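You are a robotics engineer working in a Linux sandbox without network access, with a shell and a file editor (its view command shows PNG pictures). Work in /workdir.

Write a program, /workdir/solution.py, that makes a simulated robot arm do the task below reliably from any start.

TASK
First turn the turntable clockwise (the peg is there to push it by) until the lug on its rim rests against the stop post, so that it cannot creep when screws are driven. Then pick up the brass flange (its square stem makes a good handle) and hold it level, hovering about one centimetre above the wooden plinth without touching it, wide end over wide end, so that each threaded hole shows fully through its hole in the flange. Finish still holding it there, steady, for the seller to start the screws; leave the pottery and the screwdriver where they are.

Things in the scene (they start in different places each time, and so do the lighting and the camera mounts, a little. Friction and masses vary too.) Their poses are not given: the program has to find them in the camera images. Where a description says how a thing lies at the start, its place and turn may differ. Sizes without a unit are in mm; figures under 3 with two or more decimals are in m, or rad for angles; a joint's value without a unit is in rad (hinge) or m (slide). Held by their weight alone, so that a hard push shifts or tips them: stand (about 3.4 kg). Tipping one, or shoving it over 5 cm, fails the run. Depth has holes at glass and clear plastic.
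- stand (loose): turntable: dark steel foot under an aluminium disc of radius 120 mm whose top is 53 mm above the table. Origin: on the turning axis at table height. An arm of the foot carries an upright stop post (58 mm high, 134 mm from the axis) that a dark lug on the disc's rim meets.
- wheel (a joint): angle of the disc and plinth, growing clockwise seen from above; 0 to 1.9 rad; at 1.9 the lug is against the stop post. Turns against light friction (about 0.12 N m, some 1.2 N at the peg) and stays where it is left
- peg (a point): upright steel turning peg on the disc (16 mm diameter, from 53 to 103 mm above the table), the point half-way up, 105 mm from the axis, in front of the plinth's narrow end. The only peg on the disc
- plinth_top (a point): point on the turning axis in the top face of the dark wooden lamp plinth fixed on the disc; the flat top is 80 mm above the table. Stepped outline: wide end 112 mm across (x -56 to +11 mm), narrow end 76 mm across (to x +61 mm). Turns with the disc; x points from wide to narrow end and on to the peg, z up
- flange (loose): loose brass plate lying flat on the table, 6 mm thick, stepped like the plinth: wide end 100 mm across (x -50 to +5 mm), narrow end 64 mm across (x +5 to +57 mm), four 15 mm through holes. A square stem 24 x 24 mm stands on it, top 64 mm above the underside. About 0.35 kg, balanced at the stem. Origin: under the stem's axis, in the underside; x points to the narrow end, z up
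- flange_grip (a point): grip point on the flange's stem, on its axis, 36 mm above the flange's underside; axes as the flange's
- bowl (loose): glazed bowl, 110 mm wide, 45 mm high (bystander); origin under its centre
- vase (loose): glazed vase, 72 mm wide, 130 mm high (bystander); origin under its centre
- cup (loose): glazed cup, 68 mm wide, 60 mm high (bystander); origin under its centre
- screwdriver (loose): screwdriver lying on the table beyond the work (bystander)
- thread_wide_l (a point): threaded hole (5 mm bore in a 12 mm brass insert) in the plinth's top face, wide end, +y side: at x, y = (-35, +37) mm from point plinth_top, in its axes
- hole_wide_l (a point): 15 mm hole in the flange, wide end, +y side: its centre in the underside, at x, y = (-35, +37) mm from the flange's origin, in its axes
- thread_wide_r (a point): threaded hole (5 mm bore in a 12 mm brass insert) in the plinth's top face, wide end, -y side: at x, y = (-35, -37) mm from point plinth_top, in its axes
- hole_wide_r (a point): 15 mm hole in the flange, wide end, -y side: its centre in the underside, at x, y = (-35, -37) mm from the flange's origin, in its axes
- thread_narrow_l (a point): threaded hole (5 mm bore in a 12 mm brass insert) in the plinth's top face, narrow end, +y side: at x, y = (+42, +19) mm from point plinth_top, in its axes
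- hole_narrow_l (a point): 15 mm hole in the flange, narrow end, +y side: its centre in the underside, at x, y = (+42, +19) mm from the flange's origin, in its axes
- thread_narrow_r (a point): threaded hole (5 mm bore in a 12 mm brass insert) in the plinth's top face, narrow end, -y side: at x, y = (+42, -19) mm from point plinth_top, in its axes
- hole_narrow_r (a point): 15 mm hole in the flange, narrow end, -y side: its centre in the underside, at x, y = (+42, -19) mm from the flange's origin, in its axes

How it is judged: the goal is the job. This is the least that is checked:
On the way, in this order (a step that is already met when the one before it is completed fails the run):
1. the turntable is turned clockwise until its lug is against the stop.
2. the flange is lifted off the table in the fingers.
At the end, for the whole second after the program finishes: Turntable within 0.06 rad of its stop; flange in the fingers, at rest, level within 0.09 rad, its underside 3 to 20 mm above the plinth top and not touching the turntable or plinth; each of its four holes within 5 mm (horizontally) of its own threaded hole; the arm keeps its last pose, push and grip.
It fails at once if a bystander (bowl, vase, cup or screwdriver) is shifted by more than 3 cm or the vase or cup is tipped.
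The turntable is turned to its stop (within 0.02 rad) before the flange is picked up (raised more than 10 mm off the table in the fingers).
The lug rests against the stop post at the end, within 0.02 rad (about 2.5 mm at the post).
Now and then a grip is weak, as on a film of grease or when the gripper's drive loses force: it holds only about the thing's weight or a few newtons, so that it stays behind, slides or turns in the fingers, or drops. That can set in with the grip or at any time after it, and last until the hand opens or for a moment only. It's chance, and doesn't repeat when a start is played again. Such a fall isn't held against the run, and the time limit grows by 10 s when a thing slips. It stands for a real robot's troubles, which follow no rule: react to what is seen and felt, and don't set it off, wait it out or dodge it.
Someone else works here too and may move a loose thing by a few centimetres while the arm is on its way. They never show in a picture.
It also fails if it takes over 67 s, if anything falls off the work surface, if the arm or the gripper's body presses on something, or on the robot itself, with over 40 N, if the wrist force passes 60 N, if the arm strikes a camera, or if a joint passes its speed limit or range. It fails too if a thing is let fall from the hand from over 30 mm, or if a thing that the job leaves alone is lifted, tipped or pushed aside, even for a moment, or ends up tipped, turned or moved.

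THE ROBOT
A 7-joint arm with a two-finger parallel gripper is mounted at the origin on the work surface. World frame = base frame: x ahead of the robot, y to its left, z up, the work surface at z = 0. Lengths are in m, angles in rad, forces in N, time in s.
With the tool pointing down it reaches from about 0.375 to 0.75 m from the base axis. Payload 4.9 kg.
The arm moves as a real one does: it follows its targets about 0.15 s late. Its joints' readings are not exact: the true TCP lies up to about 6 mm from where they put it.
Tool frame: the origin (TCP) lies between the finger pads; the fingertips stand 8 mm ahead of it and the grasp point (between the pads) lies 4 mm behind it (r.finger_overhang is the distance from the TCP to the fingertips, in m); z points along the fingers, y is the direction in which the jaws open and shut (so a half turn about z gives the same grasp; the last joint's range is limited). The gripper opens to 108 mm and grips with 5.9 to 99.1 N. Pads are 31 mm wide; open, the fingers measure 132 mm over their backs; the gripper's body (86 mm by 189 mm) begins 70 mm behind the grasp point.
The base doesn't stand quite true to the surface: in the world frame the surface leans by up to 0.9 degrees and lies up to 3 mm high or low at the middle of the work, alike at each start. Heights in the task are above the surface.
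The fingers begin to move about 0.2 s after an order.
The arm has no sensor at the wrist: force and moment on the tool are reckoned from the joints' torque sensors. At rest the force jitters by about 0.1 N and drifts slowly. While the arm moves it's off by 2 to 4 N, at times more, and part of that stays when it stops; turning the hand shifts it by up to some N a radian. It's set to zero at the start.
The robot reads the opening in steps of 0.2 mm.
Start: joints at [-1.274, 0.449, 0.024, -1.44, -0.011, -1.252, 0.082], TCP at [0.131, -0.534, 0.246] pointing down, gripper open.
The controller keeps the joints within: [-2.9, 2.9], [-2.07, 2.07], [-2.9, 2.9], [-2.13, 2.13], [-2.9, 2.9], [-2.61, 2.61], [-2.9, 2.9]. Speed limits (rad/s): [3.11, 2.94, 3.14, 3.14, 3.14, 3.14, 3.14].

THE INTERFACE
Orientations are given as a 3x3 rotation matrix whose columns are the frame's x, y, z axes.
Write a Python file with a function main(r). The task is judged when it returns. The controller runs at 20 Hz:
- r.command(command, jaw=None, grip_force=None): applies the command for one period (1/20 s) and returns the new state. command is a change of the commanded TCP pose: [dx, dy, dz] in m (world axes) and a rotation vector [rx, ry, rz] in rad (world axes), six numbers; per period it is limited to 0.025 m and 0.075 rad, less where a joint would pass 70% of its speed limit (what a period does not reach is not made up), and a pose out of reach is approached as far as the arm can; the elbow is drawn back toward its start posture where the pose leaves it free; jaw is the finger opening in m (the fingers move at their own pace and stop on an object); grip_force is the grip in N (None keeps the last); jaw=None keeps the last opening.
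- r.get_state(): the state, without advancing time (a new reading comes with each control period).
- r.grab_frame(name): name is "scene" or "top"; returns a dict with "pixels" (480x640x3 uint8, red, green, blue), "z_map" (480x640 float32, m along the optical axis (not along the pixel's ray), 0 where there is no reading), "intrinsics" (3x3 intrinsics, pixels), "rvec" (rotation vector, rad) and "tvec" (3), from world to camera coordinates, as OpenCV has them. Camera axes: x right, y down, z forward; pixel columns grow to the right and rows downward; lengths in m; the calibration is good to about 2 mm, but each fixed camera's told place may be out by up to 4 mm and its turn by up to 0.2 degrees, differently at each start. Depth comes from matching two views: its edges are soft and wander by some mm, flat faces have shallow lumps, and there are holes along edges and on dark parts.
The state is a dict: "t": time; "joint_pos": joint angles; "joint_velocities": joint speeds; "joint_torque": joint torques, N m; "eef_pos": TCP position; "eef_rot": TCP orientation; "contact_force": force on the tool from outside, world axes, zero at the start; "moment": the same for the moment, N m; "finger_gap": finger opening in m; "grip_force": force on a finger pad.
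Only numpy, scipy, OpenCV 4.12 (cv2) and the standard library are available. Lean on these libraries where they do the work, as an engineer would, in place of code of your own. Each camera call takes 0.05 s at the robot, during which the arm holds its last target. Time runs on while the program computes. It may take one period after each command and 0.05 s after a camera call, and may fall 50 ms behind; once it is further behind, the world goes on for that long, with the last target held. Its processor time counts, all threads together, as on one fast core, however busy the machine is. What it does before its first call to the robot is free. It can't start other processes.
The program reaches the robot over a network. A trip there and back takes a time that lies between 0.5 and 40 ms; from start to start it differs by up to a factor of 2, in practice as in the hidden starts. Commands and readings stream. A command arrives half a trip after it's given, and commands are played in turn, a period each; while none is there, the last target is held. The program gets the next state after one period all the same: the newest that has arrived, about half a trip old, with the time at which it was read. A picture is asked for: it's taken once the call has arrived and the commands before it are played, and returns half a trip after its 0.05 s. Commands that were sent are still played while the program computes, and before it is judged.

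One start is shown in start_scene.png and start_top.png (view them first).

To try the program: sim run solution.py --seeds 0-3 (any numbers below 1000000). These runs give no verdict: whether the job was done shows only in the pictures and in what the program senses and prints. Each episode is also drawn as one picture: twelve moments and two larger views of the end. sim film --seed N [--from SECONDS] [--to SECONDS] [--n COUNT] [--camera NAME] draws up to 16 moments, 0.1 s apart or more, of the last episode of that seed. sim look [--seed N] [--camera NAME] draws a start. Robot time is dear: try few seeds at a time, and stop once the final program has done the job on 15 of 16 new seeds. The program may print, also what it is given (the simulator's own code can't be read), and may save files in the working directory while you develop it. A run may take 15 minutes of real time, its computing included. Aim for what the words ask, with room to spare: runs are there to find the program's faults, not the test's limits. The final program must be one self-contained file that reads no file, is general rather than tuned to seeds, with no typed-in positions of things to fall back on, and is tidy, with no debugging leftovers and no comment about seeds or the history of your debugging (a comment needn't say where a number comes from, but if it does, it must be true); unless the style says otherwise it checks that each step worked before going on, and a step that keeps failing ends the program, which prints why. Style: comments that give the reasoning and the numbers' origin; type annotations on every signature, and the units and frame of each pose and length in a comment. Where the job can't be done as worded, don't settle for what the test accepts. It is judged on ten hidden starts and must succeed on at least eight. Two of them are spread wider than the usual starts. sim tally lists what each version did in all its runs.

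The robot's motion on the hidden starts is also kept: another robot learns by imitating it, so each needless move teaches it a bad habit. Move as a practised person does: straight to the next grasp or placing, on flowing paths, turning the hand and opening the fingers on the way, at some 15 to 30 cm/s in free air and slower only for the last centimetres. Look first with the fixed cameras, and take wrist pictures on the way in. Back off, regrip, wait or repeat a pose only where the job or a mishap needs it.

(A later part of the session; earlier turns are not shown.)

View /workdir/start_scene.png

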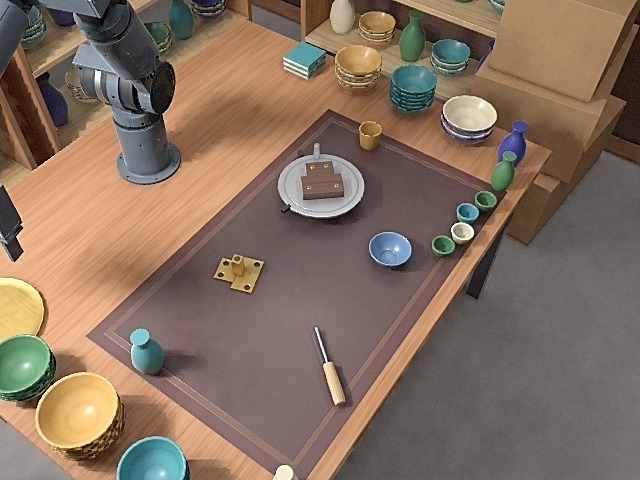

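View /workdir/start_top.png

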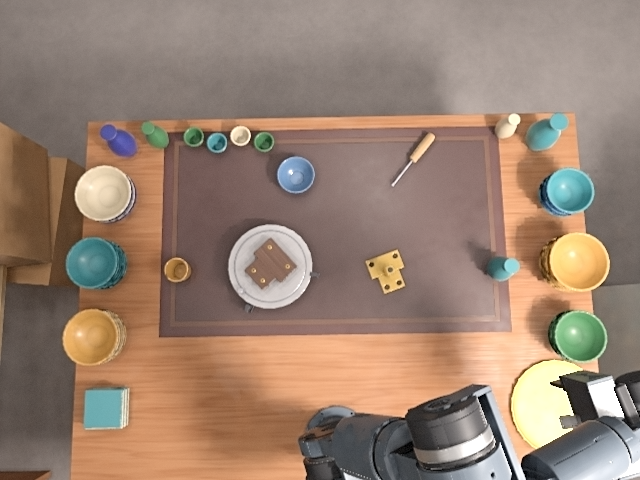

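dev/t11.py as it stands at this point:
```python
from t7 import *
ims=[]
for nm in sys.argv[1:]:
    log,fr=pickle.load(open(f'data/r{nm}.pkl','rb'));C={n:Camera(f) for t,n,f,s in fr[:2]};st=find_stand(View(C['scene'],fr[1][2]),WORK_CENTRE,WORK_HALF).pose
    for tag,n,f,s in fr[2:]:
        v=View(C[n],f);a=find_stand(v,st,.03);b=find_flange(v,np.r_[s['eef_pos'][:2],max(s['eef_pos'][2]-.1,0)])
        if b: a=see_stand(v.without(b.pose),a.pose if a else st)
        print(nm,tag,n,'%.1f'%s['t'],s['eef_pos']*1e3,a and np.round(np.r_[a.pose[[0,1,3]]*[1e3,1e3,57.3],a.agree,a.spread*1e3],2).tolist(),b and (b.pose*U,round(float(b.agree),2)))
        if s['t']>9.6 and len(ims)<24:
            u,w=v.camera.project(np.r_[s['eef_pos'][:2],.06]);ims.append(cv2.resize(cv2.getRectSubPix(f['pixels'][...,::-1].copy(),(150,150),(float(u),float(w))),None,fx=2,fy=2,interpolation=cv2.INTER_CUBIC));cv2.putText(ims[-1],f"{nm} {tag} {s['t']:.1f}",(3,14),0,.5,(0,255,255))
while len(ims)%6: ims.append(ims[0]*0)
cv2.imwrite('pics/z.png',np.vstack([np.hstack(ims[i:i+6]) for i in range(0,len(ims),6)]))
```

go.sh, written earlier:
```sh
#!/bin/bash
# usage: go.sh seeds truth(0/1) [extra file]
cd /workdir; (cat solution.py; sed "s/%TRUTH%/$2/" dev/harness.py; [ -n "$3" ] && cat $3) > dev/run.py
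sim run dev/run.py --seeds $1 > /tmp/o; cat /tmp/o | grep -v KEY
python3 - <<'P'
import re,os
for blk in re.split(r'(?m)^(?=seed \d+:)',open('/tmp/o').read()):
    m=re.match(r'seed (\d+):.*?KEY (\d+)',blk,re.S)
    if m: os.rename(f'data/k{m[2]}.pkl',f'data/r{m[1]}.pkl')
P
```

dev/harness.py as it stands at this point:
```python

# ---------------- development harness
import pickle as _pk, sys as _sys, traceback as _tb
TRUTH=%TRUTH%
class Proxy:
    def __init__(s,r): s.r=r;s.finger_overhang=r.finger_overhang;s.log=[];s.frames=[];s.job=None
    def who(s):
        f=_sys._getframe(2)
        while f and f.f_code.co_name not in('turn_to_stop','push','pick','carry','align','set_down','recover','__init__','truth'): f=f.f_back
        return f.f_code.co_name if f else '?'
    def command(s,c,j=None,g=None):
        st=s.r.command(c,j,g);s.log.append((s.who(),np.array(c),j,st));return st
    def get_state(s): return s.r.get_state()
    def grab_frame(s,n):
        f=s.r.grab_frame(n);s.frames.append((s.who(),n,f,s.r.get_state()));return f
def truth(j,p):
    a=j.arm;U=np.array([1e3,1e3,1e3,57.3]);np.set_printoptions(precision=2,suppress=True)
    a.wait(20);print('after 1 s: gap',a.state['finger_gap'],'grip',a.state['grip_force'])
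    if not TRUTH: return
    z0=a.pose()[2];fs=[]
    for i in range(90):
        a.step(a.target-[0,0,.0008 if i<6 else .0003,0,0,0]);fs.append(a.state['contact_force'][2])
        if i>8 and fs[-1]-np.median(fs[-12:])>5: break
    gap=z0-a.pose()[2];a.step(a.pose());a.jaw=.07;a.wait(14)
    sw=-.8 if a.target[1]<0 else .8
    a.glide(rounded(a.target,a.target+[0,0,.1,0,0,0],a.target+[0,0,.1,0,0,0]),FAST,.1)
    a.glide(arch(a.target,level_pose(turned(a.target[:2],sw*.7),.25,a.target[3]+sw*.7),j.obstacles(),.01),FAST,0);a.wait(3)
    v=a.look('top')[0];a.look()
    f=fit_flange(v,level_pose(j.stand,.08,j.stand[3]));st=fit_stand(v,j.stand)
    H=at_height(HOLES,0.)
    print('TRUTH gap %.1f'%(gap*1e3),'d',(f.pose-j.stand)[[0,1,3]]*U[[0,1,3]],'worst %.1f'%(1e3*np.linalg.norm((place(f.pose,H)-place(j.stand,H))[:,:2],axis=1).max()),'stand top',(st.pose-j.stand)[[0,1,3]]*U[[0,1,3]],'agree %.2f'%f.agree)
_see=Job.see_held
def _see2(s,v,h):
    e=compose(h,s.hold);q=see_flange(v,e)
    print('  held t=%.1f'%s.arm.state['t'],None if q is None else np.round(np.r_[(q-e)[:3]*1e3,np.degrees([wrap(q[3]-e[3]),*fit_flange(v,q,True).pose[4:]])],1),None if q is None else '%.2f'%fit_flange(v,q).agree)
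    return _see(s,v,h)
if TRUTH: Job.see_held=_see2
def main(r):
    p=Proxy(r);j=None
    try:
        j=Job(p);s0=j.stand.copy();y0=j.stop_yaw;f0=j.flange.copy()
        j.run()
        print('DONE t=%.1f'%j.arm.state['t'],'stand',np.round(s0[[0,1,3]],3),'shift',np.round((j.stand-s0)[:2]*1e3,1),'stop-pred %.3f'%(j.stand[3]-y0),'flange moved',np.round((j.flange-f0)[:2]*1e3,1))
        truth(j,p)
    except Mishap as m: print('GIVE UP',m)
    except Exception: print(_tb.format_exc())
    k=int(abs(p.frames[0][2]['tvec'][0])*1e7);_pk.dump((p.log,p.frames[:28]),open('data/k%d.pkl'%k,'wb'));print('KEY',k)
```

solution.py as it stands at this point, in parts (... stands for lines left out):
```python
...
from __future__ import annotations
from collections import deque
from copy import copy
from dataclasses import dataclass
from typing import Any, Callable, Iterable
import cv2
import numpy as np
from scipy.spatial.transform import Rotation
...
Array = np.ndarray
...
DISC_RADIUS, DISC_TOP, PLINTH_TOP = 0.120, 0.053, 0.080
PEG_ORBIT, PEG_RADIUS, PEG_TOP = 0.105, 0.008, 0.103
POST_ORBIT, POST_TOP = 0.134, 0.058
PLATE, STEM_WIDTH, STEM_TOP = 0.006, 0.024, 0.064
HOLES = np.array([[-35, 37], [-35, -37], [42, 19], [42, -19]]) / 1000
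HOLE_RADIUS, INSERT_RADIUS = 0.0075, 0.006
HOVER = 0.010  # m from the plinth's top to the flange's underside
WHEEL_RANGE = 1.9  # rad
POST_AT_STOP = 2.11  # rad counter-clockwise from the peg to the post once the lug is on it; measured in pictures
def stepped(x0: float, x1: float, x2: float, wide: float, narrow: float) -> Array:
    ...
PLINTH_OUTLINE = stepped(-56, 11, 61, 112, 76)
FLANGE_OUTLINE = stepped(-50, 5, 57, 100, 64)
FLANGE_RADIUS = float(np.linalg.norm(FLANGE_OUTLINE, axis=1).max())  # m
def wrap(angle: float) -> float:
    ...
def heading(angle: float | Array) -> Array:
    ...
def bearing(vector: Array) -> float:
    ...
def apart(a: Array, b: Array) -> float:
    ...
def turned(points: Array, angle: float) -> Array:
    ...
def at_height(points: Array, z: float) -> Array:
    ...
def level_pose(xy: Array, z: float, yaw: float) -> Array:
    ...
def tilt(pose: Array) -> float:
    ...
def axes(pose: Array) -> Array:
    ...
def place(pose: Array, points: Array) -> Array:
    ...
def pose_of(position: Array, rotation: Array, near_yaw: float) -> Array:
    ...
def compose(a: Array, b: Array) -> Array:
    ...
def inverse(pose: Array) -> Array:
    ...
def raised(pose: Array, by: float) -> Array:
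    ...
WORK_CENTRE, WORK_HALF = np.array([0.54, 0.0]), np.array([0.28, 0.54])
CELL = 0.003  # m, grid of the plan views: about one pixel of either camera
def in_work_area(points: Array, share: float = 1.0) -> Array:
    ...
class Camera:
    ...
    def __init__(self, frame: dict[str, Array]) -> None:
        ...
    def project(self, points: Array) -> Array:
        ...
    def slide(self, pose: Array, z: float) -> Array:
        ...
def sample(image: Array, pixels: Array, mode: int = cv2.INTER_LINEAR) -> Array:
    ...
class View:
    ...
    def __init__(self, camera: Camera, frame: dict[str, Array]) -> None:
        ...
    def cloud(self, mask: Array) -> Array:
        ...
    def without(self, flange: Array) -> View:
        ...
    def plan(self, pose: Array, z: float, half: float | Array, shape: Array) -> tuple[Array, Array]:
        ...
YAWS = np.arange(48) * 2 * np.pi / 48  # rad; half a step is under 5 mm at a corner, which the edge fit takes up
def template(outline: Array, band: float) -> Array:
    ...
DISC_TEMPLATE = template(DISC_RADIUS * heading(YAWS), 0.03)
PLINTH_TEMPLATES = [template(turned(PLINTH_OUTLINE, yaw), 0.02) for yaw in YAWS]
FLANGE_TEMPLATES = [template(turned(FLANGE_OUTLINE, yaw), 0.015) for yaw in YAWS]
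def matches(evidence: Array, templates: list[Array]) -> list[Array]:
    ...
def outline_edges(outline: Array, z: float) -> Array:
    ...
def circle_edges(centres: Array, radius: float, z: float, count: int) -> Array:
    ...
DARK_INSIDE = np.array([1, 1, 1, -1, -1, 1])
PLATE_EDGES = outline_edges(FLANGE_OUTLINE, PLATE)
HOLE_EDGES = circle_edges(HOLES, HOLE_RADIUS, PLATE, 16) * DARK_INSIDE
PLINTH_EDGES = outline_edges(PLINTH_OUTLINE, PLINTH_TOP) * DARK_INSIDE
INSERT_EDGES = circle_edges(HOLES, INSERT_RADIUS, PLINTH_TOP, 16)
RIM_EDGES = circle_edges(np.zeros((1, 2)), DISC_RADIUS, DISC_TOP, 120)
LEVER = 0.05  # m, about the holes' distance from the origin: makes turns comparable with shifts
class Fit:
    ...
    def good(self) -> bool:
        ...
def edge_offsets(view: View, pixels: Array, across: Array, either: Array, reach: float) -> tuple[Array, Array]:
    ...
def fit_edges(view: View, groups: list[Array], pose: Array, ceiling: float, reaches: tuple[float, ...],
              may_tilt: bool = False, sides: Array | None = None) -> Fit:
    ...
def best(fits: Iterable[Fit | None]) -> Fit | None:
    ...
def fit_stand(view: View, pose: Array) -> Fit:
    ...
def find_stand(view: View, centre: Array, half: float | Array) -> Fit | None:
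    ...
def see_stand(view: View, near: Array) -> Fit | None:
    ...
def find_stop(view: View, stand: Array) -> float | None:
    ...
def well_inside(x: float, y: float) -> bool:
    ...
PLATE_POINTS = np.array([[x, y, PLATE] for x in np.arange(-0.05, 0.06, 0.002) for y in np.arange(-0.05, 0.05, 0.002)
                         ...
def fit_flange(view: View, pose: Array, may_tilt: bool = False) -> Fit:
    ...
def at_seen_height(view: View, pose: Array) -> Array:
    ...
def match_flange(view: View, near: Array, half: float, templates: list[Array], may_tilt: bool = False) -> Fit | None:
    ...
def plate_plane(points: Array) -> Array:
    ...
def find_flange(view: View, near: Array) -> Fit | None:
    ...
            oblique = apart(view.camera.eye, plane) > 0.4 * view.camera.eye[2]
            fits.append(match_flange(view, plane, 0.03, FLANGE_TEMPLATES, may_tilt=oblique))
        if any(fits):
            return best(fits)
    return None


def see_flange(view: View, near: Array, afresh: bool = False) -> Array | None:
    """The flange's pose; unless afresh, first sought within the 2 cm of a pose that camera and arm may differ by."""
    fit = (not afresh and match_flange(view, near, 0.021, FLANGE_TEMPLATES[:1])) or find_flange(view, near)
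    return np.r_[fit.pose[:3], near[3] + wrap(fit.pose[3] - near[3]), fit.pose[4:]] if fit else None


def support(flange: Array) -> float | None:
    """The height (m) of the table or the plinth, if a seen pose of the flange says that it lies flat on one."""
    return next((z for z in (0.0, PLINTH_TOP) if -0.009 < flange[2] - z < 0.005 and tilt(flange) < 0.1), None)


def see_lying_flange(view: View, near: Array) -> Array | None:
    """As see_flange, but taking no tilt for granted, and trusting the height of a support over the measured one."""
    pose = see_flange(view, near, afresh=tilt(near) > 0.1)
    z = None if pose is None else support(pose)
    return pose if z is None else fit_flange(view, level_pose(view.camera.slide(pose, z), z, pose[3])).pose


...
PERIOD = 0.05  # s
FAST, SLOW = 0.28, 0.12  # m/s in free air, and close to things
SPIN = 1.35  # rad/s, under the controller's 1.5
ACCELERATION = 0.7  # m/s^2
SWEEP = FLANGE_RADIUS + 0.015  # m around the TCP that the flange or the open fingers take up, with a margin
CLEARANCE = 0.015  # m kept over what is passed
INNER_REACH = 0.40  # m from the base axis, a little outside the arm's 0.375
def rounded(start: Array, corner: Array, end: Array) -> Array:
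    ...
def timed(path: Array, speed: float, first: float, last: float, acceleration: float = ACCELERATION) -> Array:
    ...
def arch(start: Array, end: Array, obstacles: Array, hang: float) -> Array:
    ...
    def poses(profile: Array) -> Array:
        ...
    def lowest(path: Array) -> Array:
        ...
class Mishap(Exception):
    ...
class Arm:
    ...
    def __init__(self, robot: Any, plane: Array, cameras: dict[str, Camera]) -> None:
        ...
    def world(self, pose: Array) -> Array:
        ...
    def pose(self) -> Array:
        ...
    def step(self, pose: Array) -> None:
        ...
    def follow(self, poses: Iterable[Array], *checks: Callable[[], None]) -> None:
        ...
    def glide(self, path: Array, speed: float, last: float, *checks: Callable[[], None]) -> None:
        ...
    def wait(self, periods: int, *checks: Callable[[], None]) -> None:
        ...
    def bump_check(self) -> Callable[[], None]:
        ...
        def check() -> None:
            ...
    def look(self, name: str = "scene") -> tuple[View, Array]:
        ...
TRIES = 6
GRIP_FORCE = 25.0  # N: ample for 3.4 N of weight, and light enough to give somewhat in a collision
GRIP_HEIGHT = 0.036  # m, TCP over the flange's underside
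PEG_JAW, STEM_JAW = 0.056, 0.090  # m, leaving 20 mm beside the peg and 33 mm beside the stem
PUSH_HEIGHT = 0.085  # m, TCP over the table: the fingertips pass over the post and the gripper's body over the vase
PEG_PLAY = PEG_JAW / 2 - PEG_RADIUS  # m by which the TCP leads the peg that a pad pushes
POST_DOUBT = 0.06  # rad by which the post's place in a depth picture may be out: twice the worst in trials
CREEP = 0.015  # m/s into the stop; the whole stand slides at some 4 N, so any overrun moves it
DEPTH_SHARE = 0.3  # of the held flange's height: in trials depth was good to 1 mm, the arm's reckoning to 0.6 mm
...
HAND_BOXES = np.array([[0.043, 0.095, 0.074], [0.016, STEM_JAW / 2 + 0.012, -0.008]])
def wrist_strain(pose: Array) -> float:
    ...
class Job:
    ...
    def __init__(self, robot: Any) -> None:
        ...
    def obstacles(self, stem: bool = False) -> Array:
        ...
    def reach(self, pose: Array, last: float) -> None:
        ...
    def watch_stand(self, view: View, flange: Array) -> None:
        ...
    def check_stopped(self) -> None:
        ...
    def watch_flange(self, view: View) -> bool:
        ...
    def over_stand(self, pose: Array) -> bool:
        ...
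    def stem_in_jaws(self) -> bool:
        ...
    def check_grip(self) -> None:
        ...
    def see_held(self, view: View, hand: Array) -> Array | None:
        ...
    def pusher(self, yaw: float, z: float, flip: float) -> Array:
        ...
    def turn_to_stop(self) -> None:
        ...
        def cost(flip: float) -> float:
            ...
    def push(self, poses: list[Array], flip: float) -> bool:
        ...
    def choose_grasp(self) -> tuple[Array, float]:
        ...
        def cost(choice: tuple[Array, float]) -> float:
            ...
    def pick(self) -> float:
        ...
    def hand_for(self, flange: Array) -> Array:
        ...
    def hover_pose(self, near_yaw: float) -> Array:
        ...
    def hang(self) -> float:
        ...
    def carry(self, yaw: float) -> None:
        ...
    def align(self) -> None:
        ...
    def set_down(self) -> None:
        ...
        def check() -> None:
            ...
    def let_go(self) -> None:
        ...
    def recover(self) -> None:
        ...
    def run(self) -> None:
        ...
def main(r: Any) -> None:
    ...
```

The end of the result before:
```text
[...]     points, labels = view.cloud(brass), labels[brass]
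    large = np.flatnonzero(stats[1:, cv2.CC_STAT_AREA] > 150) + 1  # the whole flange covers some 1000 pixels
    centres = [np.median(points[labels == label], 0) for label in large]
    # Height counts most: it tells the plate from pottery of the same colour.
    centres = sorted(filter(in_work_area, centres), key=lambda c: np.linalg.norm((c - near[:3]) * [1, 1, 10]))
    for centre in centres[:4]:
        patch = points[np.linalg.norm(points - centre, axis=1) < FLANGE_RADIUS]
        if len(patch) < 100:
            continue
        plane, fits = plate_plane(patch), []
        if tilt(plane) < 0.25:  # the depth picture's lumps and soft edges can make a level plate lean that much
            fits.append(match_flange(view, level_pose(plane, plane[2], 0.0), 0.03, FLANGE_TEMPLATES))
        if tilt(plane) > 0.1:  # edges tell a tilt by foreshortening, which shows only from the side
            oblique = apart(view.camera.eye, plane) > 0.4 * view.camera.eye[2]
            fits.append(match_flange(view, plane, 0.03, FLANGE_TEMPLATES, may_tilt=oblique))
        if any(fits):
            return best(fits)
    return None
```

```bash
cd /workdir; python3 - <<'E'
s=open('solution.py').read()
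def rep(a,b):
    global s
    assert s.count(a)==1,a
    s=s.replace(a,b)
def between(a,b,new):
    global s
    i=s.index(a);j=s.index(b,i);s=s[:i]+new+s[j:]
between("def see_flange","def support",'''def see_flange(view: View, near: Array, lying: bool = False) -> Array | None:
    """The flange's pose, sought first within the 2 cm of a pose that camera and arm may differ by, then anywhere."""
    # A lying flange may have tipped or turned, and end for end it still agrees with 0.6 of the edges.
    fit = None if lying and tilt(near) > 0.1 else match_flange(view, near, 0.021, FLANGE_TEMPLATES[:1])
    if fit is None or (lying and fit.agree < 0.7):
        fit = best([fit, find_flange(view, near)])
    return np.r_[fit.pose[:3], near[3] + wrap(fit.pose[3] - near[3]), fit.pose[4:]] if fit else None


''')
rep("see_flange(view, near, afresh=tilt(near) > 0.1)","see_flange(view, near, lying=True)")
rep('"""As see_flange, but taking no tilt for granted, and trusting the height of a support over the measured one."""','"""The pose of the flange that last lay at a pose near; a support\'s height is trusted over the measured one."""')
open('solution.py','w').write(s)
s=open('dev/harness.py').read()
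rep("f=fit_flange(v,level_pose(j.stand,.08,j.stand[3]))","f=fit_edges(v,[PLATE_EDGES,HOLE_EDGES],level_pose(j.stand,.08,j.stand[3]),.03,(2,1.5,1.5,1.5))")
open('dev/harness.py','w').write(s)
E
cat > dev/inj2.py <<'E'

_carry=Job.carry;_init=Job.__init__
def init(s,p):
    _init(s,p);s.k=int(abs(p.frames[0][2]['tvec'][0])*1e7);s.once=False
    if s.k==40196: s.stand=s.stand+[.02,-.025,0,.1,0,0];s.stop_yaw+=.1;print('INJECT stale stand pose')
def carry(s,yaw):
    if s.once or s.k==40196: return _carry(s,yaw)
    s.once=True;a=s.arm
    loc,z={268881:([.03,.052],.083),240836:([0,-.135],.056),241900:([-.072,0],.083)}[s.k]
    goal=s.hand_for(level_pose(place(s.stand,np.r_[loc,0]),z,yaw))
    a.glide(arch(a.target,goal,s.obstacles(),s.hang()),FAST,0);a.wait(4);a.jaw=.1;a.wait(6)
    a.glide(np.array([a.target,raised(a.target,.07)]),FAST,0);print('INJECT left leaning')
    raise Mishap('injected')
_rec=Job.recover
def rec(s):
    _rec(s);print('   flange',np.round(s.flange*[1e3,1e3,1e3,57.3,57.3,57.3],1),'stopped',s.stopped)
Job.carry=carry;Job.__init__=init;Job.recover=rec
E
dev/go.sh 2-5 0 dev/inj2.py | grep -v drawn; python3 dev/t11.py 3 4 5 >/dev/null
```

View /workdir/pics/z.png

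```text
seed 2: ran (14.8 s, 0.08 s of it while the program computed)
  peaks (forces smoothed over 0.04 s; joint_speed as a share of its limit): {'wrist_N': 5.14, 'joint_speed': 0.22}; upsets: ['flange was moved 19 mm at 7.2 s']
  printed:
    INJECT stale stand pose
    holding the flange 9.8 mm over the plinth, worst hole seen 0.4 mm off
    DONE t=12.5 stand [0.52  0.132 1.349] shift [-20.   25.3] stop-pred -0.113 flange moved [15.8 -8.1]
    after 1 s: gap 0.023865 grip 24.999670386314392
seed 3: ran (21.93 s, 0.26 s of it while the program computed)
  peaks (forces smoothed over 0.04 s; joint_speed as a share of its limit): {'wrist_N': 5.24, 'joint_speed': 0.36}; upsets: ['flange was moved 25 mm at 2.5 s']
  printed:
    INJECT left leaning
    11.1 s: injected
       flange [505.2   1.7   0.   29.7   0.    0. ] stopped True
    16.4 s: the flange has slid in the fingers
       flange [ 581.3 -195.1   80.    41.8   -0.     0. ] stopped True
    holding the flange 10.0 mm over the plinth, worst hole seen 0.5 mm off
    DONE t=19.6 stand [ 0.582 -0.197  1.981] shift [ 0.2 -0.2] stop-pred 0.010 flange moved [ -32.8 -272.2]
    after 1 s: gap 0.023865 grip 24.999720454216003
seed 4: ran (21.91 s, 0.12 s of it while the program computed)
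  peaks (forces smoothed over 0.04 s; joint_speed as a share of its limit): {'wrist_N': 5.38, 'joint_speed': 0.47}
  printed:
    INJECT left leaning
    14.1 s: injected
       flange [622.4  39.4   0.   37.   -0.    0. ] stopped True
    holding the flange 10.1 mm over the plinth, worst hole seen 0.8 mm off
    DONE t=19.6 stand [0.563 0.207 1.668] shift [-0.1 -0.2] stop-pred -0.019 flange moved [ 67.1 258.8]
    after 1 s: gap 0.023865 grip 24.999988675117493
seed 5: ran (21.52 s, 0.3 s of it while the program computed)
  peaks (forces smoothed over 0.04 s; joint_speed as a share of its limit): {'wrist_N': 4.66, 'joint_speed': 0.52}
  printed:
    INJECT left leaning
    11.7 s: injected
       flange [426.7 177.7   0.  -62.1  -0.   -0. ] stopped True
    holding the flange 9.9 mm over the plinth, worst hole seen 0.4 mm off
    DONE t=19.2 stand [ 0.424 -0.218  1.46 ] shift [ 0.1 -0.1] stop-pred 0.031 flange moved [-10.4  -7.7]
    after 1 s: gap 0.023865 grip 24.99617725610733
4 run
```

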